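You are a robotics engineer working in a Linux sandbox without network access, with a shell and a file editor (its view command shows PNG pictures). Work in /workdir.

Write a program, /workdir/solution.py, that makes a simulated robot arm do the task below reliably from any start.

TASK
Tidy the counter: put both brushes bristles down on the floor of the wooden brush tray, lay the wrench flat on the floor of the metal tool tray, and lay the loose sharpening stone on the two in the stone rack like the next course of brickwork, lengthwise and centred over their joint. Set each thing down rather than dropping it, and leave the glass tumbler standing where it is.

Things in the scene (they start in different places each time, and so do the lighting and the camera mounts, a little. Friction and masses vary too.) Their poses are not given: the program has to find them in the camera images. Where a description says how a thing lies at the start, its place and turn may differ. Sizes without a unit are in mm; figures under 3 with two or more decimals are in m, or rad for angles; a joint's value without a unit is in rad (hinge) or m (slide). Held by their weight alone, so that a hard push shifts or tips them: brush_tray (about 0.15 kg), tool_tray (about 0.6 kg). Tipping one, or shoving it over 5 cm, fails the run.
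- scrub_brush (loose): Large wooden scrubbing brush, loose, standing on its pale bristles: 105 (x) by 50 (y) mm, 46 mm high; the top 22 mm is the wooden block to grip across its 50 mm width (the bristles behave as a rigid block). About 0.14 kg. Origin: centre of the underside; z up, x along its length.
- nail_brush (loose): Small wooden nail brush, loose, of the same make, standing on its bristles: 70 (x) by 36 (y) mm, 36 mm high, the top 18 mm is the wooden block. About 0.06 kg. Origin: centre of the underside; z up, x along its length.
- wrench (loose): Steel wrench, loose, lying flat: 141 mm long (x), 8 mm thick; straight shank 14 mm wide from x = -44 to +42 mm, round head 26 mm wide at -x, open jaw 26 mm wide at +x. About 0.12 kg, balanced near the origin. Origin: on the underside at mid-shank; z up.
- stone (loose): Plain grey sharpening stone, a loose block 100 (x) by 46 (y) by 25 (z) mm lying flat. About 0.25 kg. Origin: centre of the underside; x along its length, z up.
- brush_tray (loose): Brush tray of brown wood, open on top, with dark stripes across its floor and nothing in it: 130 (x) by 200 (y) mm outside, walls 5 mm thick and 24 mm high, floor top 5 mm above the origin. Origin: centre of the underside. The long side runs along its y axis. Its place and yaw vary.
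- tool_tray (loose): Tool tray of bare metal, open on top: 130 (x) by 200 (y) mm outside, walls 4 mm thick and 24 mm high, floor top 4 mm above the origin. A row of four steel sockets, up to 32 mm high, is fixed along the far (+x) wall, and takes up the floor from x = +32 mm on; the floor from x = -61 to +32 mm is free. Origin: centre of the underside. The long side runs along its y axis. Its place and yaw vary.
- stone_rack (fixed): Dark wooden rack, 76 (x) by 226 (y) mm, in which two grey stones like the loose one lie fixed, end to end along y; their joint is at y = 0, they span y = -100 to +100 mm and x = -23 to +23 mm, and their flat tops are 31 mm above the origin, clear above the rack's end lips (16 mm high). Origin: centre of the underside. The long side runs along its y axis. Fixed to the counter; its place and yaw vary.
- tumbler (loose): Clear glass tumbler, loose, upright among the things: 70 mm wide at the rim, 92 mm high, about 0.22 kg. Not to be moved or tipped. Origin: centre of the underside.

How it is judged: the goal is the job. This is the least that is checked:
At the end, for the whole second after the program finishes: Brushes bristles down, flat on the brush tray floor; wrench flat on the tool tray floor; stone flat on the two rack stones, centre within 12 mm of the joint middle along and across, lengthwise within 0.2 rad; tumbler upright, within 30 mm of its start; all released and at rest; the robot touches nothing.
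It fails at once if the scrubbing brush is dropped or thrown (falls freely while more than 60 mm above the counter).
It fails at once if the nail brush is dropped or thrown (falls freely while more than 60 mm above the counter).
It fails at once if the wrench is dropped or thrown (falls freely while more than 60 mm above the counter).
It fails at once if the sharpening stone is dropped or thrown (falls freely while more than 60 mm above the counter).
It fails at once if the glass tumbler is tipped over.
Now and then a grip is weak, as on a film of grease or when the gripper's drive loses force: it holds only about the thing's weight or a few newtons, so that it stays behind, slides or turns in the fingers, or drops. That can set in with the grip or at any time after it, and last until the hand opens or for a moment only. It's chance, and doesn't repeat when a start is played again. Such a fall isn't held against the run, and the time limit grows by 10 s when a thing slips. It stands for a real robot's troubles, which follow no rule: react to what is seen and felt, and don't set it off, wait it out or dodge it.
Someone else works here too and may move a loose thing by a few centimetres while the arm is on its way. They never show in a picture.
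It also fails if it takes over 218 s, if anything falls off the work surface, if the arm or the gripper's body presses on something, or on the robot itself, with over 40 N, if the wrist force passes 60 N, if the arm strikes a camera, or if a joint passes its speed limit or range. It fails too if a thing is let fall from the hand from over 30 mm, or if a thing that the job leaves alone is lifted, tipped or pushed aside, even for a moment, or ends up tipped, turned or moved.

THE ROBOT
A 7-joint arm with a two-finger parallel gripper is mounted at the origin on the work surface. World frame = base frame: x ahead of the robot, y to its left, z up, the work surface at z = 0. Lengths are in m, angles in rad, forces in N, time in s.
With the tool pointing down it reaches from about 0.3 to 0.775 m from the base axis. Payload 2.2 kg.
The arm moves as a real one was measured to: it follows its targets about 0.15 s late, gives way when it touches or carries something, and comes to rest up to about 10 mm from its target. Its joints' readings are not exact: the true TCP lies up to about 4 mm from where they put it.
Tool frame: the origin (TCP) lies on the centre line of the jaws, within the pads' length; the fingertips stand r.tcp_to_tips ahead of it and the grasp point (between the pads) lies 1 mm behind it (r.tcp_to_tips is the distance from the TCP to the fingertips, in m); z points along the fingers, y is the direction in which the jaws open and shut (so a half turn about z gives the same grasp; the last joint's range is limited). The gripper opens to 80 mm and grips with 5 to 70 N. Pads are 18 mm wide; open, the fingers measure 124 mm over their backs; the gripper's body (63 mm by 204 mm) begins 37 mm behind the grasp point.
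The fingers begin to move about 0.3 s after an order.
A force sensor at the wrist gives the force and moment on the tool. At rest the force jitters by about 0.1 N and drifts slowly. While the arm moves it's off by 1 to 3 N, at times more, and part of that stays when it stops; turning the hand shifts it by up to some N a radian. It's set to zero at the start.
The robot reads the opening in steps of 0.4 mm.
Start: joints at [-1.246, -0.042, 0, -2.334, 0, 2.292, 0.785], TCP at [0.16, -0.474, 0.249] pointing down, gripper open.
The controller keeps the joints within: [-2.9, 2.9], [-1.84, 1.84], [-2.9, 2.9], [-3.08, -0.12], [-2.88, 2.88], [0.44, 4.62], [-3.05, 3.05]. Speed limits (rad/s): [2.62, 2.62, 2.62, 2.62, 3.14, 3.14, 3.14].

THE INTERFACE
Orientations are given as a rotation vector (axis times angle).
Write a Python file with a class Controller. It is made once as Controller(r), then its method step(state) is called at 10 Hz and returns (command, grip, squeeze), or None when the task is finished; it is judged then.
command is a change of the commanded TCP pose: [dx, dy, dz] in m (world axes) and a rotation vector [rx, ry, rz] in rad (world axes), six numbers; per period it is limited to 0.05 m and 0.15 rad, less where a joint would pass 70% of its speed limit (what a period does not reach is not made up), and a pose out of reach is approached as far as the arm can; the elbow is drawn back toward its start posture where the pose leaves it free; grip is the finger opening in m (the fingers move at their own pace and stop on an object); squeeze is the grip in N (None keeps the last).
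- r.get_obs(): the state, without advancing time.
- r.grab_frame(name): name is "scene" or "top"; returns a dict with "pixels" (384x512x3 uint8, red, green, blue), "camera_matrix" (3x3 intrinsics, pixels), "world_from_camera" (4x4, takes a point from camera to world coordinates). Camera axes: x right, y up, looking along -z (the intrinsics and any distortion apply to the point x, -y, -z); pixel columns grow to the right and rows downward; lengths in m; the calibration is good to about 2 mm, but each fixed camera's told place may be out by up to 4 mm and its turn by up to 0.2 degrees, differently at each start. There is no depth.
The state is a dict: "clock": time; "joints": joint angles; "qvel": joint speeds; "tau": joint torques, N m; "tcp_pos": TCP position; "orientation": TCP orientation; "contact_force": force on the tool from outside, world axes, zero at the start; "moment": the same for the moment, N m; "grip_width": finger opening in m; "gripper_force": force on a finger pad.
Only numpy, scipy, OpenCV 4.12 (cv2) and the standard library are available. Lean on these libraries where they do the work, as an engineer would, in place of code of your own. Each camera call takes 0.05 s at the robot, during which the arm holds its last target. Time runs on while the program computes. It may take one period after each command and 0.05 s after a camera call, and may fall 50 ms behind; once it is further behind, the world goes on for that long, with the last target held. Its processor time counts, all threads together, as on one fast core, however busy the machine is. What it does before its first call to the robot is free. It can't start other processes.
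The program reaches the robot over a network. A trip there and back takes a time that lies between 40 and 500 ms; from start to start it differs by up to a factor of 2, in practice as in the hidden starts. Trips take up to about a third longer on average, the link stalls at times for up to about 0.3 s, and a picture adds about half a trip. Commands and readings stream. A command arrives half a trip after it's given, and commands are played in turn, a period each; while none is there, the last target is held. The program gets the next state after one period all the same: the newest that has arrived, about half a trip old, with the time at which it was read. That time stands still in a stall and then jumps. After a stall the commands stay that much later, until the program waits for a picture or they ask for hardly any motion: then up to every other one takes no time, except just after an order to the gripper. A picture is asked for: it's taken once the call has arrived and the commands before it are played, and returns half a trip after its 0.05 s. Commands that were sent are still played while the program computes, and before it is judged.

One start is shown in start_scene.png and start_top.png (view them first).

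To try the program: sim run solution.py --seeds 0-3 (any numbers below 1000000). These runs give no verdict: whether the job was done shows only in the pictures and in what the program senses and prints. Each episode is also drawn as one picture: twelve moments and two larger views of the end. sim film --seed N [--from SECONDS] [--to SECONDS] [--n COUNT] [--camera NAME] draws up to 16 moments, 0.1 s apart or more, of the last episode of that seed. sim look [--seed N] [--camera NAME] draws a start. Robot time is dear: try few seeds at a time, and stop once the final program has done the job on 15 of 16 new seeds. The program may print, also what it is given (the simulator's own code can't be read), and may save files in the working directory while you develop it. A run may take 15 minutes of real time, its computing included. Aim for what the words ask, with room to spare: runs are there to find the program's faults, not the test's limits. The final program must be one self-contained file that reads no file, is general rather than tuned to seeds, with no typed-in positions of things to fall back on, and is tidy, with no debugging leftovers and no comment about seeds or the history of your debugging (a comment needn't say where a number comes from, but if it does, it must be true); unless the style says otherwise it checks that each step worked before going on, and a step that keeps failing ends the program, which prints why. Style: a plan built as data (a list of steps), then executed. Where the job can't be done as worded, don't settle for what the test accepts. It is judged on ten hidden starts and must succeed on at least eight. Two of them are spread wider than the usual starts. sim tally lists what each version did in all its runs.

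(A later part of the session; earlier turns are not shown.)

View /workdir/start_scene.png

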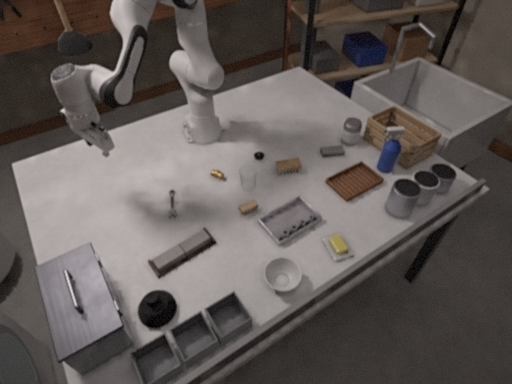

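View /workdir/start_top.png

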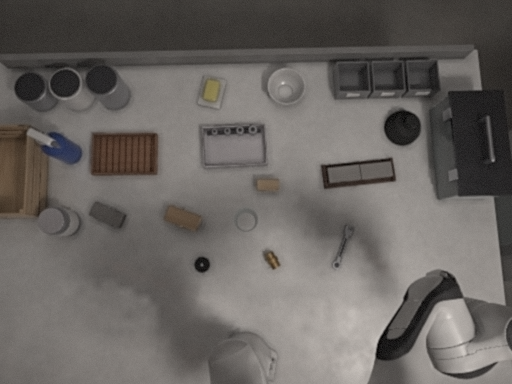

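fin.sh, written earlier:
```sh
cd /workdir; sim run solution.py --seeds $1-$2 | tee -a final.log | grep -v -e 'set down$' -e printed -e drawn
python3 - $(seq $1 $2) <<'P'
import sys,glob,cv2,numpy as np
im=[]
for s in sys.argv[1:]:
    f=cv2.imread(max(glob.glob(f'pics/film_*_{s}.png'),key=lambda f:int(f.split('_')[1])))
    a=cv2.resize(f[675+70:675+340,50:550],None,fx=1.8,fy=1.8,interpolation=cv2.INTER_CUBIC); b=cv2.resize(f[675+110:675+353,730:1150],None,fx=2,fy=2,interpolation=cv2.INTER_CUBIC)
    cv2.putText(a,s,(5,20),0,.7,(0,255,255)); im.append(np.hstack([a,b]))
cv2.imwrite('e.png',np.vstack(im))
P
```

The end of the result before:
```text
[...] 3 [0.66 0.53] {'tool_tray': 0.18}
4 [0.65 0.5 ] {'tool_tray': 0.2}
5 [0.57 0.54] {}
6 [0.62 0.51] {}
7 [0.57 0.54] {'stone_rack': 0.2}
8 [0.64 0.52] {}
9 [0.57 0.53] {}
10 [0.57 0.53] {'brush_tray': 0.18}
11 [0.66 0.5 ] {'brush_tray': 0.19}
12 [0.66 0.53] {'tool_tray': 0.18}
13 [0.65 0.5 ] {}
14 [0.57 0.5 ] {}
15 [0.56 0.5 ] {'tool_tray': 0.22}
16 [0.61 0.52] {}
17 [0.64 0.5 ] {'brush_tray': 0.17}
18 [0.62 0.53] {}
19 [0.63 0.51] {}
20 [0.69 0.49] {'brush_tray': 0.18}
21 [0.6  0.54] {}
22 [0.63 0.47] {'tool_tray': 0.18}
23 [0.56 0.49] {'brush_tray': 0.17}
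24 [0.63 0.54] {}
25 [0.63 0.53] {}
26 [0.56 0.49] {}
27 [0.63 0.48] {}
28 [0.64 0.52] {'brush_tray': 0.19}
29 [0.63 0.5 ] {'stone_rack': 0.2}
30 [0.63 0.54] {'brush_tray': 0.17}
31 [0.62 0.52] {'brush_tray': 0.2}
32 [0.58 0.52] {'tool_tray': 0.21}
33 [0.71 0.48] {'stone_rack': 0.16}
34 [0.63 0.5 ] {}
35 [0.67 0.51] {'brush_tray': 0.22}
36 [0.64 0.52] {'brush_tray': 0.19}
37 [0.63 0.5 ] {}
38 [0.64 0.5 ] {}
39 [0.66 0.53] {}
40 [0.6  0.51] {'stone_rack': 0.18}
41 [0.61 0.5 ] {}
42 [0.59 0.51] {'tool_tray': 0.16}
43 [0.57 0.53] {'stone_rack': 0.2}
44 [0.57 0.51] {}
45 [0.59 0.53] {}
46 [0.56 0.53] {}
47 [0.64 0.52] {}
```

```bash
cd /workdir && md5sum solution.py && bash dev/fin.sh 212 215
```

View /workdir/e.png

```text
e2def18f4a83cc127240a9cd72fb6e53  solution.py
seed 212: ran (106.98 s, 5.81 s of it while the program computed)
  peaks (forces smoothed over 0.04 s; joint_speed as a share of its limit): {'wrist_N': 9.9, 'joint_speed': 0.46}
    [105.0 s] done; the stone is seen -0 mm along and 3 mm across from the joint
seed 213: ran (116.02 s, 8.62 s of it while the program computed)
  peaks (forces smoothed over 0.04 s; joint_speed as a share of its limit): {'wrist_N': 13.66, 'joint_speed': 0.43}
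    [ 66.3 s] scrub_brush: the grip is weak or empty, gripping again
    [113.9 s] done; the stone is seen -2 mm along and 2 mm across from the joint
seed 214: ran (102.59 s, 6.55 s of it while the program computed)
  peaks (forces smoothed over 0.04 s; joint_speed as a share of its limit): {'wrist_N': 18.11, 'joint_speed': 0.36}; upsets: ['scrub_brush was moved 24 mm at 6.7 s']
    [ 50.9 s] scrub_brush: moved meanwhile: scrub_brush
    [100.5 s] done; the stone is seen -0 mm along and 5 mm across from the joint
seed 215: ran (115.42 s, 8.76 s of it while the program computed)
  peaks (forces smoothed over 0.04 s; joint_speed as a share of its limit): {'wrist_N': 12.93, 'joint_speed': 0.43}; upsets: ['scrub_brush was moved 25 mm at 9.7 s']
    [ 59.6 s] scrub_brush: moved meanwhile: scrub_brush
    [113.2 s] done; the stone is seen 1 mm along and 2 mm across from the joint
4 run
```

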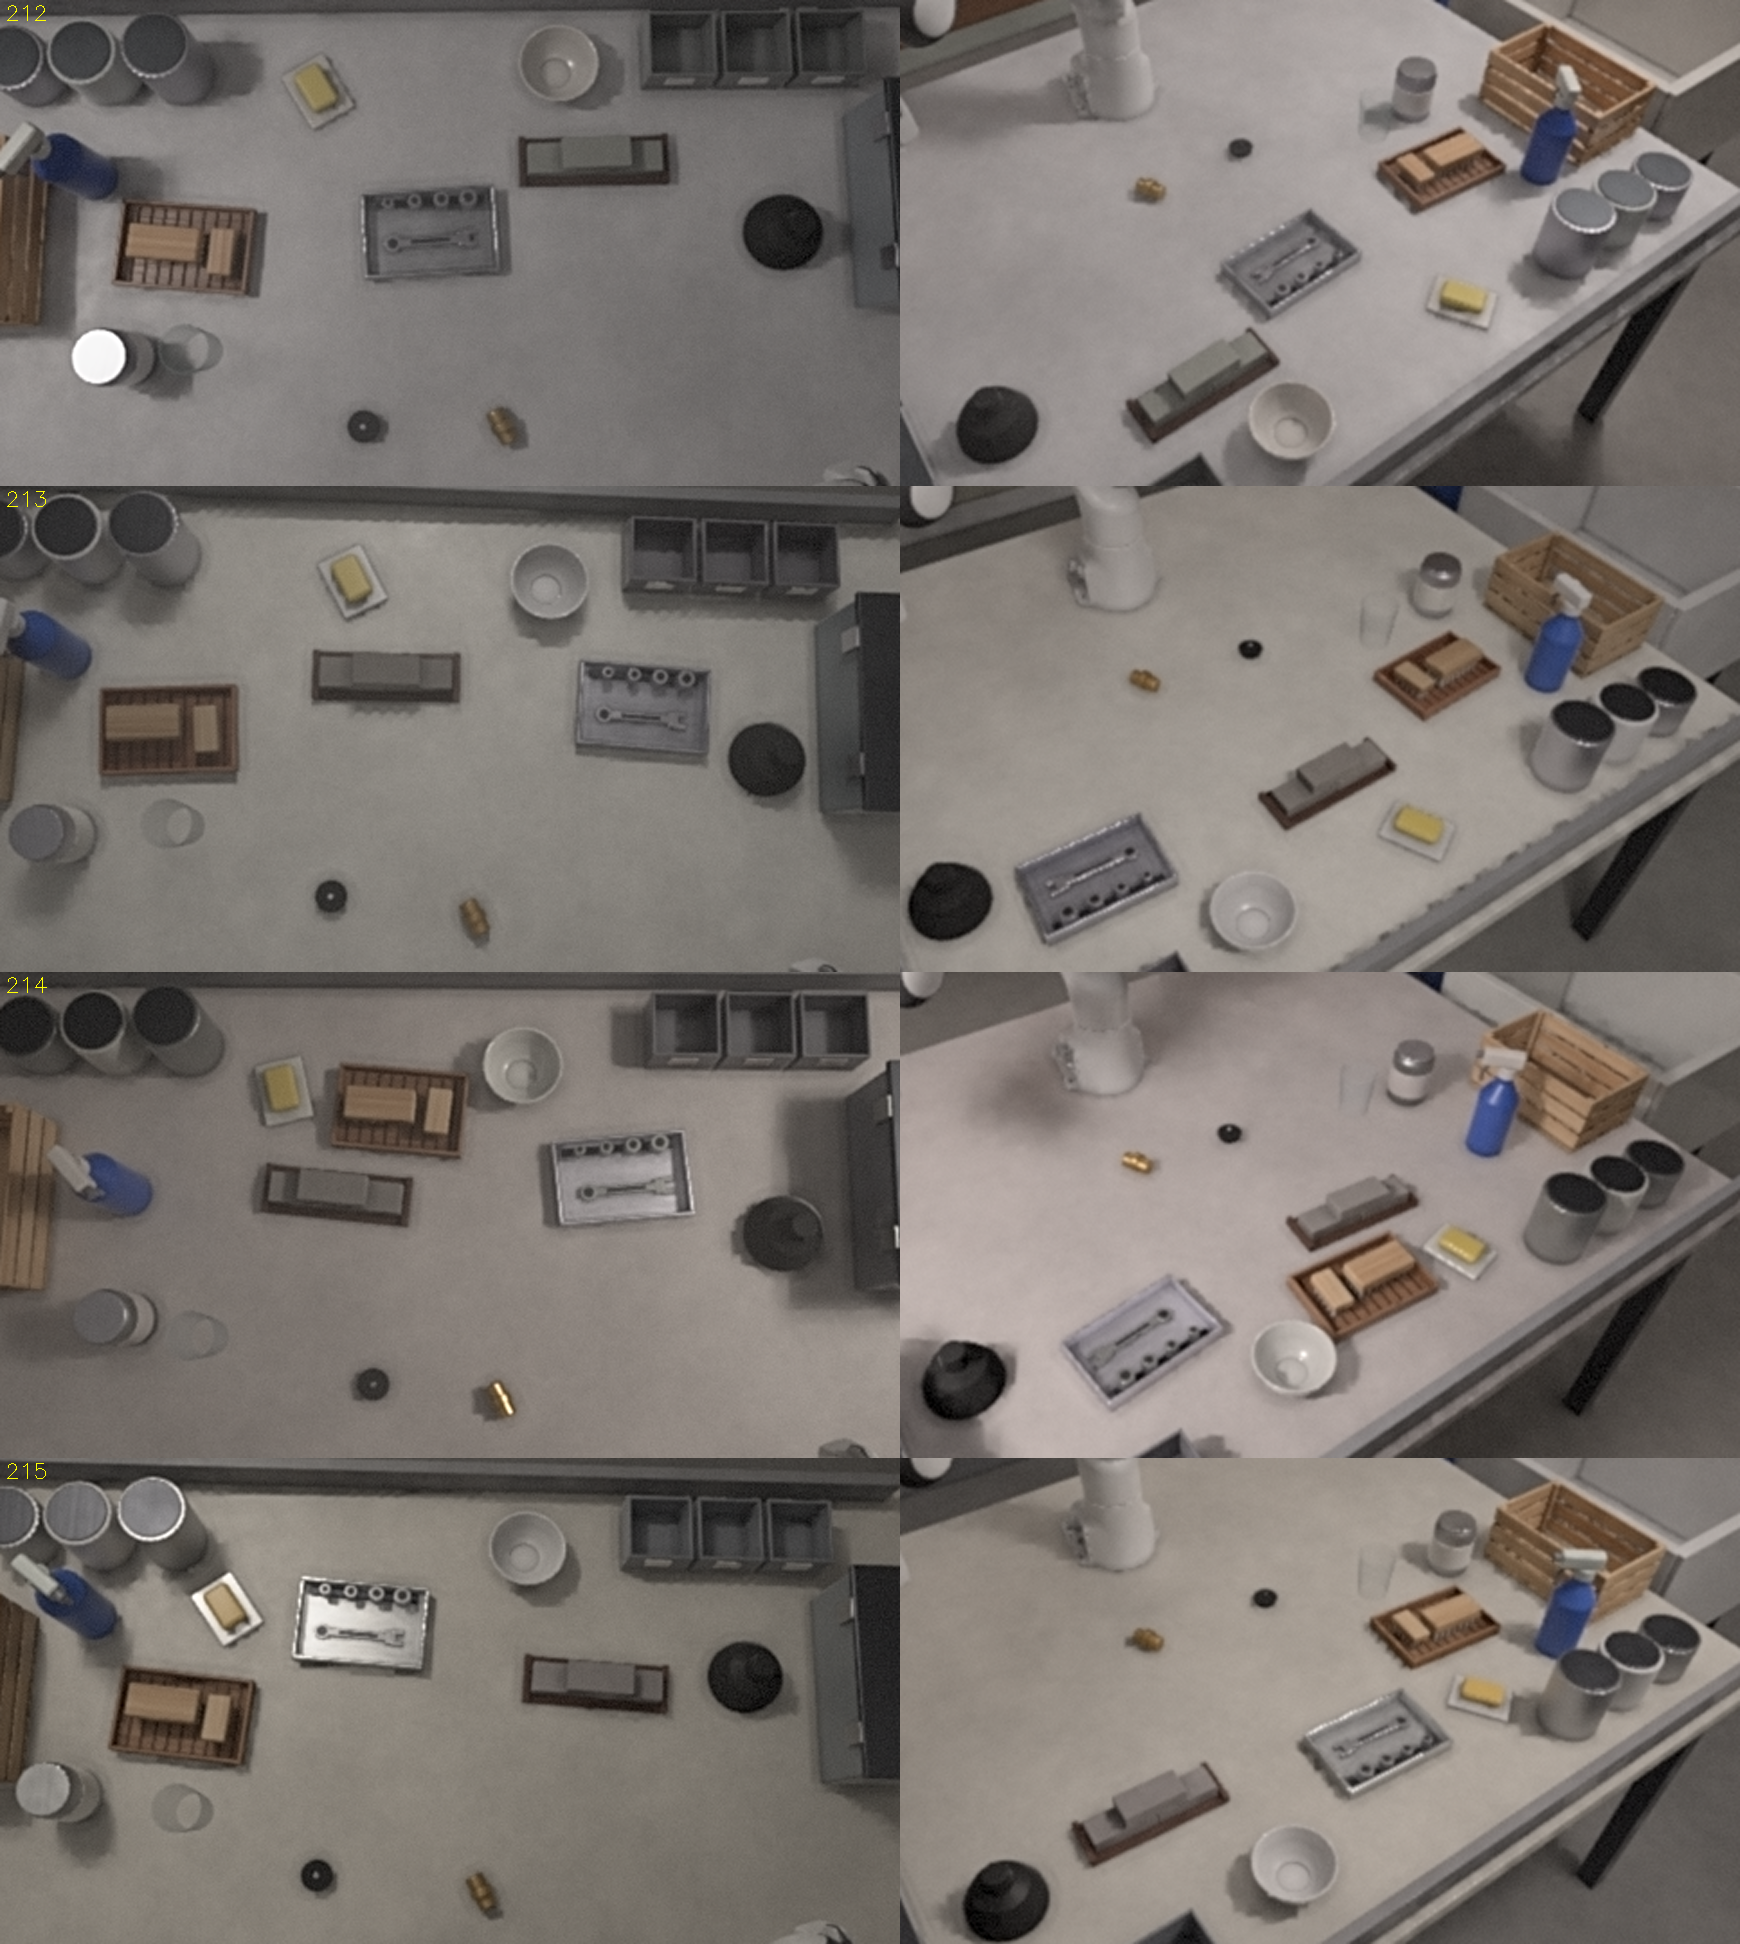

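```bash
cd /workdir && cat > dev/cmp.py <<'P'
import subprocess,glob,cv2,numpy as np,re
out=[]
for s in range(200,216):
    p=re.search(r'/workdir\S+png',subprocess.run(f'sim look --seed {s} --camera top',shell=True,capture_output=True,text=True).stdout)[0]
    a=cv2.imread(p); f=cv2.imread(max(glob.glob(f'pics/film_*_{s}.png'),key=lambda f:int(f.split('_')[1])))
    b=cv2.resize(f[675:675+450,:600],(512,384),interpolation=cv2.INTER_AREA)
    A,B=(cv2.GaussianBlur(cv2.cvtColor(x,6).astype(np.float32),(0,0),1.0) for x in(a,b))
    B*=np.median(A)/np.median(B)
    d=np.clip(128+5*(B-A),0,255).astype(np.uint8)[55:295,30:480]
    d=cv2.resize(d,None,fx=1.1,fy=1.1); cv2.putText(d,str(s),(5,18),0,.6,255); out.append(d)
cv2.imwrite('e.png',np.vstack([np.hstack(out[i:i+4]) for i in range(0,16,4)]))
P
python3 dev/cmp.py; sim tally; grep -E '^seed|upsets|weak|slid|slip|giving|done|peaks' final.log | head -30; md5sum solution.py
```

View /workdir/e.png

```text
version 1, dev/cap.py: 2 runs, on seeds 0-1; peak wrist force 0 N, highest fall 0 mm, largest shift of a thing to be left alone 0 mm
version 2, dev/cap.py: 47 runs, on seeds 2-47,208; peak wrist force 0 N, highest fall 0 mm, largest shift of a thing to be left alone 0 mm
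version 3, dev/exp.py: 1 runs, on seeds 3; peak wrist force 16 N, highest fall 0 mm, largest shift of a thing to be left alone 0 mm
version 4, dev/logged.py: 1 runs, on seeds 3; peak wrist force 16 N, highest fall 0 mm, largest shift of a thing to be left alone 0 mm
version 5, dev/logged.py: 3 runs, on seeds 10-12; peak wrist force 12 N, highest fall 0 mm, largest shift of a thing to be left alone 0 mm
version 6, dev/logged.py: 4 runs, on seeds 1,4,17,22; peak wrist force 17 N, highest fall 2 mm, largest shift of a thing to be left alone 0 mm
version 7, dev/logged.py: 2 runs, on seeds 0,2; peak wrist force 21 N, highest fall 3 mm, largest shift of a thing to be left alone 7 mm
version 8, dev/logged.py: 4 runs, on seeds 100-103; peak wrist force 15 N, highest fall 0 mm, largest shift of a thing to be left alone 0 mm
version 9, solution.py as it stands: 16 runs, on seeds 200-215; peak wrist force 21 N, highest fall 0 mm, largest shift of a thing to be left alone 0 mm
seed 200: ran (110.25 s, 7.42 s of it while the program computed)
  peaks (forces smoothed over 0.04 s; joint_speed as a share of its limit): {'wrist_N': 11.89, 'joint_speed': 0.34}
    [107.9 s] done; the stone is seen 4 mm along and -0 mm across from the joint
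seed 201: ran (133.97 s, 7.52 s of it while the program computed)
  peaks (forces smoothed over 0.04 s; joint_speed as a share of its limit): {'wrist_N': 18.77, 'joint_speed': 0.43}
    [ 91.9 s] stone slid clear of its neighbours
    [131.7 s] done; the stone is seen 3 mm along and -0 mm across from the joint
seed 202: ran (108.62 s, 6.28 s of it while the program computed)
  peaks (forces smoothed over 0.04 s; joint_speed as a share of its limit): {'wrist_N': 11.74, 'joint_speed': 0.35}
    [ 17.9 s] wrench: the grip is weak or empty, gripping again
    [106.8 s] done; the stone is seen -2 mm along and -1 mm across from the joint
seed 203: ran (115.41 s, 9.66 s of it while the program computed)
  peaks (forces smoothed over 0.04 s; joint_speed as a share of its limit): {'wrist_N': 18.8, 'joint_speed': 0.38}; upsets: ['scrub_brush was moved 23 mm at 60.6 s']
    [113.2 s] done; the stone is seen -1 mm along and 3 mm across from the joint
seed 200 drawn, picture: /workdir/pics/film_67_200.png
seed 201 drawn, picture: /workdir/pics/film_67_201.png
seed 202 drawn, picture: /workdir/pics/film_67_202.png
seed 203 drawn, picture: /workdir/pics/film_67_203.png
seed 204: ran (108.45 s, 6.36 s of it while the program computed)
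  peaks (forces smoothed over 0.04 s; joint_speed as a share of its limit): {'wrist_N': 13.08, 'joint_speed': 0.36}
    [ 16.7 s] wrench: the grip is weak or empty, gripping again
    [106.3 s] done; the stone is seen -3 mm along and 2 mm across from the joint
seed 205: ran (104.07 s, 10.25 s of it while the program computed)
  peaks (forces smoothed over 0.04 s; joint_speed as a share of its limit): {'wrist_N': 12.23, 'joint_speed': 0.42}; upsets: ['scrub_brush was moved 21 mm at 21.1 s']
    [102.1 s] done; the stone is seen -1 mm along and 3 mm across from the joint
seed 206: ran (117.88 s, 7.58 s of it while the program computed)
  peaks (forces smoothed over 0.04 s; joint_speed as a share of its limit): {'wrist_N': 17.73, 'joint_speed': 0.43}; upsets: ['scrub_brush was moved 22 mm at 10.4 s']
    [ 95.0 s] stone: the grip is weak or empty, gripping again
    [115.7 s] done; the stone is seen -1 mm along and -1 mm across from the joint
seed 207: ran (125.44 s, 11.97 s of it while the program computed)
e2def18f4a83cc127240a9cd72fb6e53  solution.py
```

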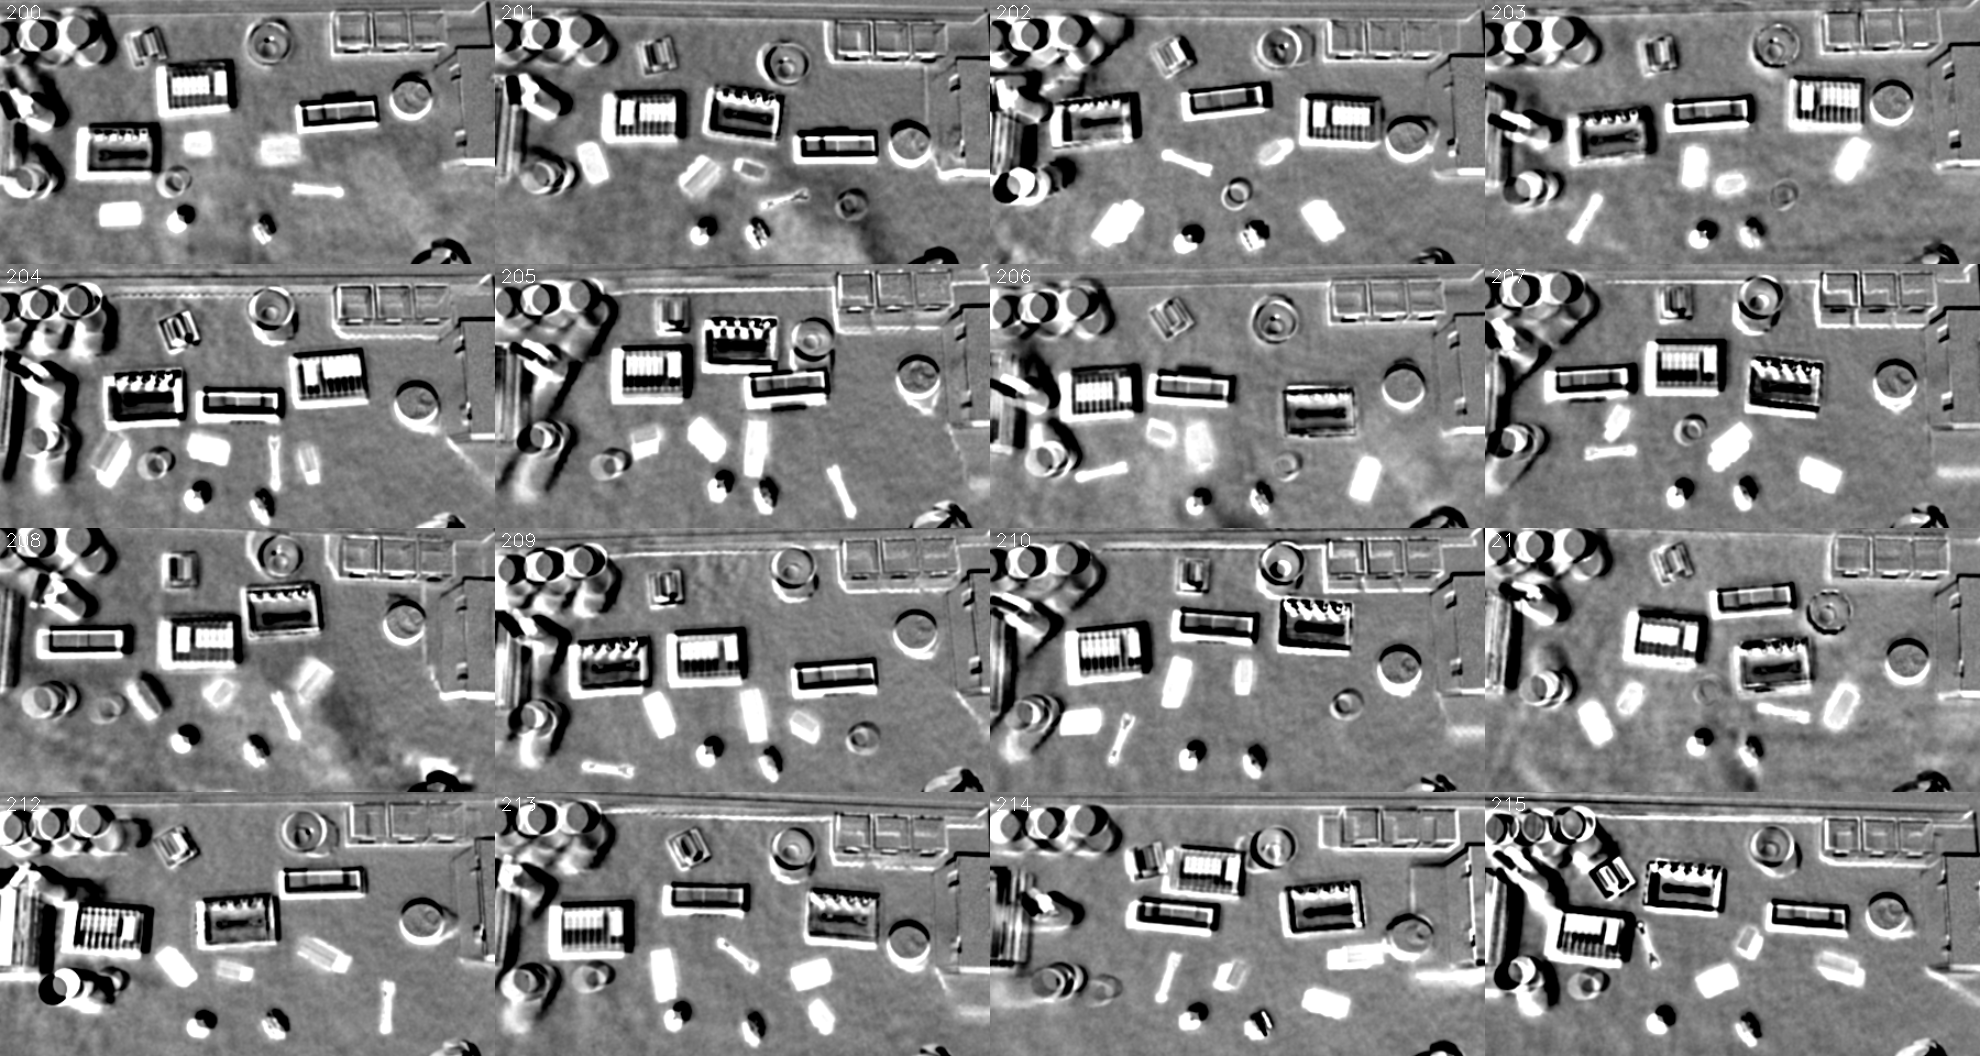

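```bash
cd /workdir && cat dev/bad.py; for s in 0 2; do echo == $s; cut -c1-170 runs/s$s.txt | head -90; done; python3 - <<'P'
import pickle
d=pickle.load(open('runs/s0.pkl','rb')); print({k:(type(v),len(v)) for k,v in d.items()})
P
cat dev/log.py; ls pics/film_*_0.png pics/film_*_2.png
```

```text
_L=Controller
class Controller(_L):
    def __init__(s,r):
        super().__init__(r); g=s.grip; s.bad={'scrub_brush':None,'wrench':None} if int(r.grab_frame('top')['world_from_camera'][0,3]*1e5)%2 else {'stone':None,'nail_brush':None}
        print('BAD',list(s.bad))
        def grip(name,tr):
            yield from g(name,tr)
            if name in s.bad:
                del s.bad[name]; n,t=s.held; seat=s.scene[JOBS[n]]; loc=seat.to_local(t.goal.pos)
                d={'stone':[.009,.015,0],'wrench':[0,.045,0],'scrub_brush':[0,np.sign(loc[1])*.035,0],'nail_brush':[.045,0,0]}[n]
                s.held=n,t._replace(goal=replace(t.goal,pos=seat.to_world(loc+d)))
        s.grip=grip
== 0
0.4 >> discover tcp [ 159.2 -472.7  248.3] err [ 0.   0.   0.  -2.3 -0.8 -0. ] F [-0.3 -0.2  0. ] w 80.5 gf 0
6.3 >> travel tcp [ 159.2 -472.7  248.3] err [ 0.   0.  -0.  -2.3 -0.8 -0. ] F [ 0.2 -0.1 -0.1] w 80.1 gf 0
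9.9 >> confirm_scene tcp [405.1 272.4 141.6] err [-58.4  34.1  -1.6  13.  -36.6  46.4] F [-2.4  1.  -1.4] w 43.8 gf 0
10.7 confirm_scene wrench seen share 1.00 ncc 0.96->0.96 d [0. 0. 0.] dyaw 0.00
10.7 confirm_scene stone seen share 1.00 ncc 0.81->0.81 d [0. 0. 0.] dyaw 0.00
10.7 >> lower tcp [348.  303.6 135.9] err [ -1.3   2.9   4.1  20.5 -20.6  -9.5] F [-1.7 -0.8  0.1] w 43.8 gf 0
12.3 >> reach_surface tcp [343.2 302.6  73.9] err [  3.5   3.9 -35.9  -6.6  -5.7   3.5] F [-2.1  0.   0. ] w 43.8 gf 0
12.3 >> reach tcp [343.2 302.6  73.9] err [  3.5   3.9 -35.9  -6.6  -5.7   3.5] F [-2.1  0.   0. ] w 43.8 gf 0
17.2 >> grip tcp [346.7 303.7   9.1] err [ 0.   2.8 -0.4  1.6  0.7  4.4] F [ -6.1 -10.   17.6] w 43.8 gf 9
   Grasp(offset=0, height=np.float64(0.008), tilt=0, width=0.014, opening=0.044, half_turns=-1) cost 1.0 goal [509.6 393.5   4. ]
18.7 >> carry tcp [346.  310.    9.8] err [ 0.7 -3.5 -1.2 -4.2  2.3  1.7] F [-2.1 -0.2  0.3] w 13.2 gf 50
22.1 >> confirm_goal tcp [485.3 379.3  61.1] err [ 24.3  14.2  -3.1 -12.1  13.3 300.7] F [-2.  -4.8 -0.6] w 13.2 gf 50
23.1 confirm_goal tool_tray seen share 0.67 ncc 0.80->0.80 d [0. 0. 0.] dyaw 0.00
23.1 >> set_down tcp [507.2 389.4  59.3] err [ 2.4  4.1 -1.3 -9.6 12.5 13. ] F [-1.8 -4.4 -0.6] w 13.2 gf 50
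28.4 >> release tcp [509.4 393.3  14.8] err [ 0.2  0.2 -2.   0.3 -1.3  0.2] F [-2.3 -4.5  2.9] w 13.2 gf 50
   dz 2.8
31.0 >> confirm_placed tcp [515.1 397.4  74.2] err [-5.5 -3.9 65.8 -6.5 11.7 -0.3] F [-1.8 -4.3 -0.7] w 35.2 gf 0
!! wrench set down
32.8 >> travel tcp [506.7 390.9 133.8] err [2.9 2.6 6.2 5.3 0.5 0.4] F [-1.3 -4.3  0.3] w 35.2 gf 0
34.8 >> confirm_scene tcp [532.4 -77.3 134.8] err [-50.5 -79.7   5.2  18.2 -34.3  -8.3] F [-1.7 -2.7  0.8] w 66.2 gf 0
35.6 confirm_scene nail_brush seen share 0.75 ncc 0.99->0.99 d [0. 0. 0.] dyaw 0.00
35.6 >> lower tcp [ 482.6 -158.2  137. ] err [ -0.7   1.2   3.    5.  -26.4   6.1] F [-1.4 -4.1  0.3] w 66.2 gf 0
36.7 >> reach tcp [ 480.6 -156.3  107.8] err [  1.3  -0.7 -41.8   6.5   0.    3.9] F [-1.9 -3.7 -0. ] w 66.2 gf 0
40.2 >> grip tcp [ 482.3 -158.5   30.9] err [-0.4  1.5 -0.9 -4.7 -0.3 -4.3] F [-1.9 -4.2  0.2] w 66.2 gf 0
   Grasp(offset=0, height=np.float64(0.03), tilt=0, width=0.036, opening=0.066, half_turns=1) cost 1.6 goal [ 620.2 -275.2    5. ]
41.7 >> carry tcp [ 483.4 -156.    30.6] err [ -1.5  -1.1  -0.6  -3.4   0.8 -14.6] F [-2.2 -4.2  1.2] w 35.5 gf 50
44.5 >> confirm_goal tcp [ 619.2 -249.2   84.7] err [  45.9  -27.2   -4.7   14.4   21.3 -381.5] F [-1.8 -2.5 -0.9] w 35.5 gf 50
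45.4 confirm_goal brush_tray seen share 0.63 ncc 0.93->0.93 d [0. 0. 0.] dyaw 0.00
45.4 >> set_down tcp [ 661.4 -276.4   81. ] err [  3.8  -0.1  -1.   14.6  11.4 -13.8] F [-2.5 -1.  -0.6] w 35.5 gf 50
!! nail_brush: the hand ran into something
47.4 >> let_go tcp [ 666.2 -277.2   56. ] err [ -1.    0.7 -12.   -2.4   1.4  -1.8] F [-6.9  0.7 13.7] w 35.5 gf 50
50.6 >> release tcp [ 667.2 -277.3   56. ] err [-2.   0.8 -2.  -0.3  0.3 -0. ] F [-2.6 -1.3  4.4] w 35.5 gf 50
   dz 21.0
51.6 >> survey tcp [ 664.3 -275.8   52.8] err [ 0.8 -0.6  1.2 -3.5 -6.7 -0.1] F [-2.3 -1.   0.2] w 55.2 gf 0
51.6 >> travel tcp [ 664.3 -275.8   52.8] err [ 0.8 -0.6  1.2 -3.5 -6.7 -0.1] F [-2.3 -1.   0.2] w 55.2 gf 0
56.7 refit brush_tray True score 0.93 d [0. 0. 0.] dyaw -0.01
56.7 refit tool_tray True score 0.61 d [0. 0. 0.] dyaw -0.01
56.7 refit tumbler True score 0.82 d [ 1.  -0.8  0. ] dyaw 0.00
56.7 refit wrench True score 0.72 d [0.3 9.2 0. ] dyaw 0.01
56.7 recover nail_brush True score 0.87 d [-20.6   5.4  10. ] dyaw 3.11
56.7 refit scrub_brush True score 1.01 d [0.2 0.2 0. ] dyaw 0.00
56.7 refit stone True score 0.96 d [ 0.2 -0.2  0. ] dyaw 0.00
   shift [0. 0. 0.] stone-in-rack [-219.    96.8    0. ] 1.02
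58.4 >> travel tcp [ 161.2 -472.   246.7] err [ -2.1  -0.7   1.6 -27.    8.2  -7.4] F [0.1 0.  0. ] w 57.5 gf 0
60.3 >> confirm_scene tcp [ 554.8 -342.9  164.5] err [ 91.8  71.1 -24.5 -13.3  25.1 283. ] F [-0.2  2.7 -0.1] w 66.2 gf 0
61.1 confirm_scene nail_brush seen share 0.99 ncc 0.99->0.99 d [0. 0. 0.] dyaw 0.00
61.1 >> lower tcp [ 643.9 -270.9  141.3] err [ 2.7 -1.  -1.3 -7.3 21.2 18.6] F [-2.2 -0.8 -0.2] w 66.2 gf 0
62.1 >> reach tcp [ 645.5 -271.7  117.7] err [  1.   -0.2 -36.7  -7.6  -2.2   9.2] F [-1.9 -1.4  0.6] w 66.2 gf 0
65.3 >> grip tcp [ 647.6 -272.2   45.6] err [-1.   0.3 -0.6 -0.1 -4.2 -0.6] F [-2.6 -1.   0.5] w 66.2 gf 0
   Grasp(offset=0, height=np.float64(0.03), tilt=0, width=0.036, opening=0.066, half_turns=0) cost 1.5 goal [ 620.6 -275.2    5. ]
66.8 >> carry tcp [ 647.6 -272.8   45.1] err [-1.   0.9 -0.1 -0.1 -2.9 -0.1] F [-2.6 -1.1  0.8] w 35.5 gf 50
67.9 >> confirm_goal tcp [ 651.3 -274.1   68.6] err [-30.7  -1.1  11.4   4.6   8.5  22.6] F [-1.7 -1.8 -0.3] w 35.5 gf 50
68.8 confirm_goal brush_tray seen share 0.70 ncc 0.91->0.91 d [0. 0. 0.] dyaw 0.00
68.8 >> set_down tcp [ 620.3 -276.1   75.5] err [  0.3   0.9   4.5   1.2 -26.4   4.7] F [-2.2 -0.8 -0.4] w 35.5 gf 50
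72.3 >> release tcp [ 619.7 -274.3   44.5] err [ 0.9 -0.9 -1.9  2.4  0.8 -0.1] F [-3.  -0.9  6.5] w 35.5 gf 50
   dz 9.5
!! nail_brush: it came to rest too high
73.4 >> let_go tcp [ 620.5 -275.    45. ] err [ 0.1 -0.2 -2.4  2.5  3.1  0.1] F [-2.4 -0.9 -0.1] w 56.3 gf 0
73.4 >> survey tcp [ 620.5 -275.    45. ] err [ 0.1 -0.2 -0.   2.5  3.1  0.1] F [-2.3 -0.9 -0. ] w 57.5 gf 0
73.4 >> travel tcp [ 620.5 -275.    45. ] err [ 0.1 -0.2 -0.   2.5  3.1  0.1] F [-2.3 -0.9 -0. ] w 57.5 gf 0
78.5 refit brush_tray True score 0.97 d [0.2 0.2 0. ] dyaw 0.00
78.5 refit tool_tray True score 0.62 d [0. 0. 0.] dyaw 0.00
78.5 refit tumbler True score 0.82 d [-0.8  0.8  0. ] dyaw 0.00
78.5 refit wrench True score 0.73 d [0.2 1.5 0. ] dyaw 0.02
78.5 recover nail_brush True score 0.99 d [7.1 3.3 0. ] dyaw 0.00
78.5 refit scrub_brush True score 1.01 d [ 0.2 -0.8  0. ] dyaw 0.01
78.5 refit stone True score 0.96 d [0. 0. 0.] dyaw 0.00
   shift [0. 0. 0.] stone-in-rack [-219.    96.8    0. ] 1.02
79.7 >> travel tcp [ 162.5 -475.5  245.5] err [-3.4  2.8  2.8  1.  19.9 -7.5] F [-0.1  0.2  0.2] w 57.5 gf 0
80.7 >> confirm_scene tcp [ 223.2 -414.2  206.2] err [ 69.8 111.7 -66.2 -33.2  -7.6 264.9] F [ 0.3 -2.2  0.7] w 79.8 gf 0
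81.5 confirm_scene scrub_brush seen share 1.00 ncc 0.97->0.97 d [0. 0. 0.] dyaw 0.00
81.5 >> lower tcp [ 291.7 -299.7  140.9] err [  1.3  -2.8  -0.9 -13.9  -5.8   5.5] F [-0.9  0.3  0.4] w 80.1 gf 0
82.5 >> reach tcp [ 294.6 -303.2  114.8] err [ -1.6   0.7 -38.8   0.6   6.6   5.9] F [-1.  -0.8  0.4] w 80.1 gf 0
85.8 >> grip tcp [ 292.8 -302.3   37.5] err [ 0.2 -0.2 -1.5 -3.4 -1.5  5.9] F [-0.8  0.1 -0.1] w 80.1 gf 0
   Grasp(offset=0, height=np.float64(0.036), tilt=0, width=0.05, opening=0.08, half_turns=0) cost 0.5 goal [ 617.7 -362.     5. ]
87.3 >> carry tcp [ 293.6 -303.1   37. ] err [-0.6  0.6 -1.  -0.3  1.4  4.3] F [-0.9 -0.1  0.1] w 49.9 gf 50
90.0 >> confirm_goal tcp [ 534.1 -356.4   91.4] err [  83.6   -5.6   -5.4   19.5   27.7 -217.2] F [ 1.1  0.9 -1.9] w 49.9 gf 50
90.9 confirm_goal brush_tray seen share 0.79 ncc 0.96->0.96 d [0. 0. 0.] dyaw 0.00
90.9 >> set_down tcp [ 613.8 -360.9   85.9] err [  3.9  -1.1   0.1  11.9  14.  -16.6] F [ 0.3 -0.2 -1.3] w 49.9 gf 50
95.5 >> release tcp [ 617.5 -361.2   44. ] err [ 0.2 -0.8 -1.9 -7.4 -6.4  1.7] F [0.1 1.1 4.9] w 49.9 gf 50
   dz 3.0
97.7 >> confirm_placed tcp [ 623.2 -365.2   79.5] err [-5.5  3.2 60.5  4.1 11.8  1.1] F [ 1.7 -0.1  0.9] w 71.8 gf 0
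!! scrub_brush set down
98.6 >> survey tcp [ 616.  -360.8  134.6] err [ 1.7 -1.2  5.4 -4.6 -0.2  0.5] F [0.7 0.3 0.1] w 71.8 gf 0
98.6 >> travel tcp [ 616.  -360.8  134.6] err [ 1.7 -1.2  5.4 -4.6 -0.2  0.5] F [0.7 0.3 0.1] w 71.8 gf 0
102.4 refit brush_tray True score 0.95 d [-0.2  0.3  0. ] dyaw 0.00
102.4 refit tool_tray True score 0.62 d [0. 0. 0.] dyaw 0.00
102.4 refit tumbler True score 0.80 d [ 1.  -1.2  0. ] dyaw 0.00
102.4 refit wrench True score 0.73 d [0. 0. 0.] dyaw 0.00
102.4 refit nail_brush True score 1.00 d [ 0.1 -0.3  0. ] dyaw 0.00
== 2
0.6 >> discover tcp [ 159.2 -472.7  248.3] err [ 0.   0.   0.  -2.3 -0.8 -0. ] F [ 0.1 -0.3 -0.1] w 80.5 gf 0
9.3 >> travel tcp [ 159.2 -472.7  248.3] err [ 0.  -0.   0.  -2.3 -0.8  0.1] F [ 0.2 -0.2  0. ] w 80.1 gf 0
10.5 >> confirm_scene tcp [ 231.8 -421.7  219.5] err [127.  154.4 -79.5 -22.3 -17.6 132.2] F [ 0.1 -0.8  1. ] w 45.7 gf 0
11.6 confirm_scene wrench seen share 1.00 ncc 0.97->0.97 d [0. 0. 0.] dyaw 0.00
11.6 confirm_scene nail_brush seen share 1.00 ncc 0.99->0.99 d [0. 0. 0.] dyaw 0.00
11.6 >> lower tcp [ 356.  -265.5  141.8] err [  2.9  -1.7  -1.8 -21.5 -11.1   0.3] F [ 0.4 -0.3 -0.4] w 43.8 gf 0
13.1 >> reach_surface tcp [ 358.6 -267.7   84.3] err [  0.2   0.4 -46.3  -1.3   2.5  -3.6] F [0.3 0.5 0.3] w 43.8 gf 0
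13.1 >> reach tcp [ 358.6 -267.7   84.3] err [  0.2   0.4 -46.3  -1.3   2.5  -3.6] F [0.3 0.5 0.3] w 43.8 gf 0
18.2 >> grip tcp [ 357.8 -266.2    9. ] err [ 1.  -1.1 -0.5 -1.7 -1.5  6. ] F [-4.2  3.   9.9] w 43.8 gf 5
   Grasp(offset=0, height=np.float64(0.008), tilt=0, width=0.014, opening=0.044, half_turns=0) cost 1.0 goal [588.4 359.2   4. ]
19.9 >> carry tcp [ 359.8 -268.     9.4] err [-1.   0.8 -0.8  0.1  1.7  3.2] F [-0.2 -0.1  0.7] w 13.6 gf 44
25.0 >> confirm_goal tcp [599.6 340.5  75.5] err [ -8.1  63.7  -2.5 -25.2   1.6 221.9] F [-0.9  2.7 -2.6] w 13.6 gf 44
26.1 confirm_goal tool_tray seen share 0.74 ncc 0.72->0.72 d [0. 0. 0.] dyaw 0.00
26.1 >> set_down tcp [589.4 399.6  72.8] err [ 2.1  4.6  0.2 -4.3 14.5 10.3] F [-0.8  0.7 -1.6] w 13.6 gf 44
32.8 >> release tcp [592.4 405.   18.8] err [-0.9 -0.8 -2.  -1.7  1.2 -0. ] F [-2.2 -0.2  7.9] w 13.6 gf 50
   dz 6.8
35.3 >> confirm_placed tcp [596.1 406.   53. ] err [-4.6 -1.9 87.  -7.2 15.  -0.9] F [-1.1  0.6  0. ] w 35.5 gf 0
!! wrench: it does not lie as it should
36.4 >> let_go tcp [588.7 402.2 127.5] err [ 2.8  2.  12.5  2.8  2.8 -0.8] F [-1.2  0.5 -0.1] w 35.5 gf 0
36.6 >> survey tcp [588.8 402.2 127.7] err [ 2.7  1.9 12.3  2.6  3.  -0.7] F [-1.   1.  -0.3] w 35.5 gf 0
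36.6 >> travel tcp [588.8 402.2 127.7] err [ 2.7  1.9 12.3  2.6  3.  -0.7] F [-1.   1.  -0.3] w 35.5 gf 0
43.1 refit brush_tray True score 0.99 d [-0.2  0.6  0. ] dyaw 0.00
43.1 refit tool_tray True score 0.56 d [2.9 4.2 0. ] dyaw -0.06
43.1 refit tumbler True score 0.93 d [0.3 0.8 0. ] dyaw 0.00
43.1 refit wrench True score 0.76 d [8.4 3.9 0. ] dyaw -0.09
43.1 refit nail_brush True score 0.99 d [-0.3  0.   0. ] dyaw 0.00
43.1 refit scrub_brush True score 1.04 d [0.3 0.  0. ] dyaw -0.01
43.1 refit stone True score 1.00 d [-0.3  0.7  0. ] dyaw -0.01
   shift [0. 0. 0.] stone-in-rack [-141.7 -106.5    0. ] -0.08
43.7 >> travel tcp [ 162.6 -477.8  244. ] err [-3.4  5.1  4.3  5.3  8.5 -8.3] F [-0.1 -0.2  0. ] w 35.5 gf 0
47.3 >> confirm_scene tcp [615.9 263.8 154.2] err [-17.5 130.2 -14.2 -30.5   9.4 317.5] F [-0.3  2.  -1.3] w 43.8 gf 0
48.4 confirm_scene wrench seen share 1.00 ncc 0.85->0.85 d [0. 0. 0.] dyaw 0.00
48.4 >> lower tcp [597.2 389.4 140.7] err [ 1.3  4.6 -0.7 -5.6 17.9 11.1] F [-0.8  0.8 -0.3] w 43.8 gf 0
49.8 >> reach_surface tcp [596.3 392.2  91.5] err [  2.1   1.8 -49.5  11.7 -13.3   4.9] F [-0.5  1.2  0.4] w 43.8 gf 0
49.8 >> reach tcp [596.3 392.2  91.5] err [  2.1   1.8 -49.5  11.7 -13.3   4.9] F [-0.5  1.2  0.4] w 43.8 gf 0
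55.4 >> grip tcp [598.  393.5  14.6] err [ 0.5  0.5 -0.3  1.7 -0.1  0.8] F [-3.6 -1.1  8.7] w 43.8 gf 4
   Grasp(offset=-0.015, height=np.float64(0.008), tilt=0, width=0.014, opening=0.044, half_turns=0) cost 2.5 goal [591.4 364.2   4. ]
57.1 >> carry tcp [598.5 394.2  15. ] err [-0.1 -0.2 -0.7 -1.5  1.2 -0.1] F [-0.8  0.6 -0.2] w 13.6 gf 49
58.4 >> confirm_goal tcp [602.5 397.   39.5] err [-12.9 -47.6  18.5  -8.1  12.1  31.2] F [-0.   0.7  0.1] w 13.6 gf 49
59.5 confirm_goal tool_tray seen share 0.66 ncc 0.71->0.71 d [0. 0. 0.] dyaw 0.00
59.5 >> set_down tcp [590.5 346.   52.5] err [ -0.9   3.3   5.5  22.7 -11.9   6.9] F [-1.3  0.8 -1.2] w 13.6 gf 49
64.9 >> release tcp [589.  349.2  14.6] err [ 0.6  0.1 -2.   1.8 -0.7 -0. ] F [-2.6 -0.2  3.9] w 13.6 gf 52
   dz 2.6
67.4 >> confirm_placed tcp [596.1 353.7  56.2] err [-6.6 -4.4 83.8 -7.9 13.7 -0.3] F [-0.   0.9  0.2] w 35.5 gf 0
!! wrench set down
68.8 >> travel tcp [587.  348.1 133.4] err [ 2.6  1.2  6.6  1.6 -1.4  0.3] F [-0.8  1.1 -0.1] w 35.5 gf 0
71.0 >> confirm_scene tcp [ 554.3 -100.7  134.6] err [ -84.3 -104.2    5.4    5.6  -33.2 -478.1] F [-1.8 -1.8 -1.4] w 66.2 gf 0
72.1 confirm_scene nail_brush seen share 1.00 ncc 0.98->0.98 d [0. 0. 0.] dyaw 0.00
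72.1 confirm_scene stone seen share 1.00 ncc 0.98->0.98 d [0. 0. 0.] dyaw 0.00
72.1 >> lower tcp [ 470.7 -205.9  136.2] err [ -0.8   1.    3.8  -8.7 -15.2  -9.8] F [0.1 0.7 0.5] w 66.2 gf 0
73.2 >> reach tcp [ 469.1 -204.5  121. ] err [  0.9  -0.4 -55.    0.9   4.2  -9.4] F [-0.7  0.5  1.1] w 66.2 gf 0
77.0 >> grip tcp [ 470.4 -205.8   31.3] err [-0.4  0.9 -1.3 -1.3 -1.6  1.2] F [0.2 0.6 0.2] w 66.2 gf 0
   Grasp(offset=-0.009, height=np.float64(0.03), tilt=0, width=0.036, opening=0.066, half_turns=0) cost 1.7 goal [ 625.5 -239.9    5. ]
78.7 >> carry tcp [ 470.8 -205.2   30.2] err [-0.9  0.3 -0.2  0.6 -1.   0.6] F [-0.3  0.7  1.4] w 35.5 gf 50
80.5 >> confirm_goal tcp [ 488.5 -207.6   82.9] err [128.1 -33.2  -2.9   5.6  21.7 231.7] F [ 0.4  0.6 -0.2] w 35.5 gf 50
81.6 confirm_goal brush_tray seen share 0.72 ncc 0.95->0.95 d [0. 0. 0.] dyaw 0.00
81.6 >> set_down tcp [ 613.9 -239.4   80.2] err [ 2.7 -1.5 -0.2  5.4 19.4 21. ] F [ 0.1  0.8 -0.6] w 35.5 gf 50
86.9 >> release tcp [ 616.7 -241.3   41.1] err [-0.2  0.5 -1.9 -3.  -2.5 -0.4] F [-1.4  1.3  5. ] w 35.5 gf 50
   dz 6.1
89.2 >> confirm_placed tcp [ 620.2 -242.9   55.4] err [-3.7  2.  84.6  2.   9.2 -0.7] F [0.8 0.7 0.8] w 57.5 gf 0
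!! nail_brush set down
90.9 >> travel tcp [ 615.  -240.9  133.1] err [ 1.6  0.1  6.9 -0.3 -1.7 -1.3] F [-0.1  0.9 -0. ] w 57.5 gf 0
92.7 >> confirm_scene tcp [548.   77.3 132.9] err [-116.7  122.     7.1  -19.8  -36.  -116.8] F [ 3.   2.1 -1.3] w 80.1 gf 0
93.8 confirm_scene scrub_brush moved share 0.93 ncc 0.54->0.91 d [17. -9.  0.] dyaw -0.03
!! scrub_brush: moved meanwhile: scrub_brush
94.2 >> travel tcp [430.9 197.8 137.2] err [  0.4   1.4   2.8   1.3 -22.7  -6.1] F [-0.   0.9 -0.1] w 80.1 gf 0
94.5 >> confirm_scene tcp [430.9 197.8 137.2] err [  5.5  -6.5   2.8   0.9 -22.7 -36.1] F [-0.   0.6 -0. ] w 80.1 gf 0
95.7 confirm_scene scrub_brush seen share 0.98 ncc 0.90->0.90 d [0. 0. 0.] dyaw 0.00
95.7 >> lower tcp [435.1 189.3 137.1] err [  1.3   2.    2.9   3.9 -19.6  -9. ] F [-0.1  1.  -0.1] w 80.1 gf 0
96.6 >> reach tcp [437.2 191.4 132.2] err [ -0.9  -0.  -56.2  -5.   -0.5  -3.6] F [0.5 1.4 0.4] w 80.1 gf 0
100.4 >> grip tcp [437.5 191.4  36.9] err [-1.2 -0.1 -0.9  4.2 -0.7 -2.1] F [0.2 0.9 0.1] w 80.1 gf 0
   Grasp(offset=0.012, height=np.float64(0.036), tilt=0, width=0.05, opening=0.08, half_turns=0) cost 0.6 goal [ 634.4 -326.4    5. ]
102.1 >> carry tcp [437.6 191.4  36.1] err [-1.3 -0.  -0.1  5.5  1.5 -3.2] F [-0.2  0.7  0.2] w 49.9 gf 50
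106.5 >> confirm_goal tcp [ 638.2 -292.3  102.7] err [   1.   -80.9   -1.7   30.8    5.4 -182.6] F [-0.8 -1.1 -0.6] w 49.9 gf 50
107.7 confirm_goal brush_tray seen share 0.74 ncc 0.92->0.92 d [0. 0. 0.] dyaw 0.00
107.7 >> set_down tcp [ 636.  -370.8  100.3] err [ 3.3 -2.3  0.7  8.6 11.1 -8.1] F [-0.2  0.1 -2. ] w 49.9 gf 50
!! scrub_brush: the hand ran into something
110.3 >> let_go tcp [ 639.2 -372.9   61.6] err [  0.   -0.3 -11.6  -4.6 -10.4  -1.4] F [-1.4  1.4  6.3] w 49.9 gf 50
113.5 >> release tcp [ 640.3 -373.8   61.7] err [-1.1  0.6 -2.  -2.5 -5.4 -0.2] F [-0.4  0.3  2.8] w 49.9 gf 50
   dz 20.7
114.7 >> survey tcp [ 639.1 -373.3   59.3] err [ 0.2  0.1  0.4 -2.6 -5.3  1.6] F [-0.3 -0.2 -0.4] w 68.0 gf 0
114.7 >> travel tcp [ 639.1 -373.3   59.3] err [ 0.2  0.1  0.4 -2.6 -5.3  1.6] F [-0.3 -0.2 -0.4] w 68.0 gf 0
120.2 refit brush_tray True score 0.94 d [ 0.2 -0.6  0. ] dyaw 0.00
120.2 refit tool_tray True score 0.59 d [ 3.3 -4.2  0. ] dyaw 0.03
120.2 refit tumbler True score 0.95 d [-0.3 -0.8  0. ] dyaw 0.00
120.2 refit wrench True score 0.65 d [ 1.8 -1.7  0. ] dyaw 0.02
120.2 refit nail_brush True score 1.04 d [-0.2  3.7  0. ] dyaw 0.00
120.2 recover scrub_brush True score 0.97 d [ 0.4 17.2 20. ] dyaw 0.04
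120.2 refit stone True score 1.00 d [ 0.  -0.3  0. ] dyaw 0.00
   shift [ 0.3 -3.   0. ] stone-in-rack [-141.7 -106.8    0. ] -0.08
{'log': (<class 'list'>, 1231), 'notes': (<class 'list'>, 143), 'frames': (<class 'list'>, 32), 'end': (<class 'dict'>, 16)}

import pickle as _pk
_Base=Controller
class _Rec:
    def __init__(s,r,c): s.r=r;s.c=c
    def get_obs(s): return s.r.get_obs()
    def grab_frame(s,n):
        f=s.r.grab_frame(n); s.c.frames.append((n,f,s.r.get_obs(),s.c.tag,dict(s.c.scene.things),s.c.scene.eye_shifts.copy())); return f
class Controller(_Base):
    def __init__(s,r):
        super().__init__(_Rec(r,s)); s.frames=[];s.log=[];s.tag='';s.notes=[]
        for n in 'discover survey confirm_scene confirm_goal confirm_placed travel lower reach reach_surface grip carry set_down release let_go push'.split():
            if hasattr(s,n): setattr(s,n,s.wrap(n,getattr(s,n)))
        f0=s.scene.track
        def track(v,n):
            o=s.scene[n]; r=f0(v,n); q=s.scene[n]; lk=lambda t:v.likeness(s.scene.portraits[n],n,square(t.pos,.004,5),t.yaw).max()
            s.notes.append(f"{s.arm.state['clock']:.1f} {s.tag} {n} {r} share {v.sample(n,o.pos[None],o.yaw)[1].mean():.2f} ncc {lk(o):.2f}->{lk(q):.2f} d {np.round(1e3*(q.pos-o.pos),1)} dyaw {q.yaw-o.yaw:.2f}"); return r
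        s.scene.track=track
        def wr(f,nm):
            def g(v,n):
                o=s.scene[n]; r=f(v,n); q=s.scene[n]
                s.notes.append(f"{s.arm.state['clock']:.1f} {nm} {n} {r} score {q.score:.2f} d {np.round(1e3*(q.pos-o.pos),1)} dyaw {q.yaw-o.yaw:.2f}"); return r
            return g
        s.scene.refit=wr(s.scene.refit,'refit'); s.scene.recover=wr(s.scene.recover,'recover')
        a0=s.scene.align_with_arm
        def al(r):
            e=s.scene.eye_shifts.copy(); a0(r); sc=s.scene
            s.notes.append(f"   shift {np.round(1e3*(sc.eye_shifts-e)[0],1)} stone-in-rack {np.round(1e3*sc['stone_rack'].to_local(sc['stone'].pos),1)} {wrap_half(sc['stone'].yaw-sc['stone_rack'].yaw-np.pi/2):.2f}")
        s.scene.align_with_arm=al
    def wrap(s,n,f):
        def g(*a):
            old=s.tag; s.tag=n
            st=s.arm.state
            s.notes.append(f"{st['clock']:.1f} >> {n} tcp {np.round(st['tcp_pos']*1e3,1)} err {np.round(s.arm.error()*1e3,1)} F {np.round(st['contact_force'],1)} w {st['grip_width']*1e3:.1f} gf {st['gripper_force']:.0f}")
            if n=='grip': s.notes.append(f"   {a[1].grasp} cost {a[1].cost:.1f} goal {np.round(a[1].goal.pos*1e3,1)}")
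            if n=='release': s.notes.append(f"   dz {1e3*(st['tcp_pos'][2]-s.held[1].grasp.hand(s.held[1].goal)[2]):.1f}")
            r=yield from f(*a); s.tag=old; return r
        return g
    def report(s,m): s.notes.append('!! '+m); super().report(m)
    def step(s,st):
        try: c=super().step(st)
        except Exception:
            import traceback; print(traceback.format_exc()); c=None
        s.log.append((s.tag,st,s.arm.aim.copy()))
        if c is None or (st['clock']>200 and len(s.log)%30==0) or len(s.log)%300==0:
            k=int(s.frames[0][1]['pixels'].sum())
            if not hasattr(s,'said'): print('ID',k); s.said=1
            _pk.dump(dict(log=s.log,notes=s.notes,frames=[f[:4]+({n:(t.pos,t.yaw,t.score) for n,t in f[4].items()},f[5]) for f in s.frames],end={n:(t.pos,t.yaw,t.score) for n,t in s.scene.things.items()}),open(f'/workdir/runs/{k}.pkl','wb'))
        return c
pics/film_35_0.png
pics/film_35_2.png
```

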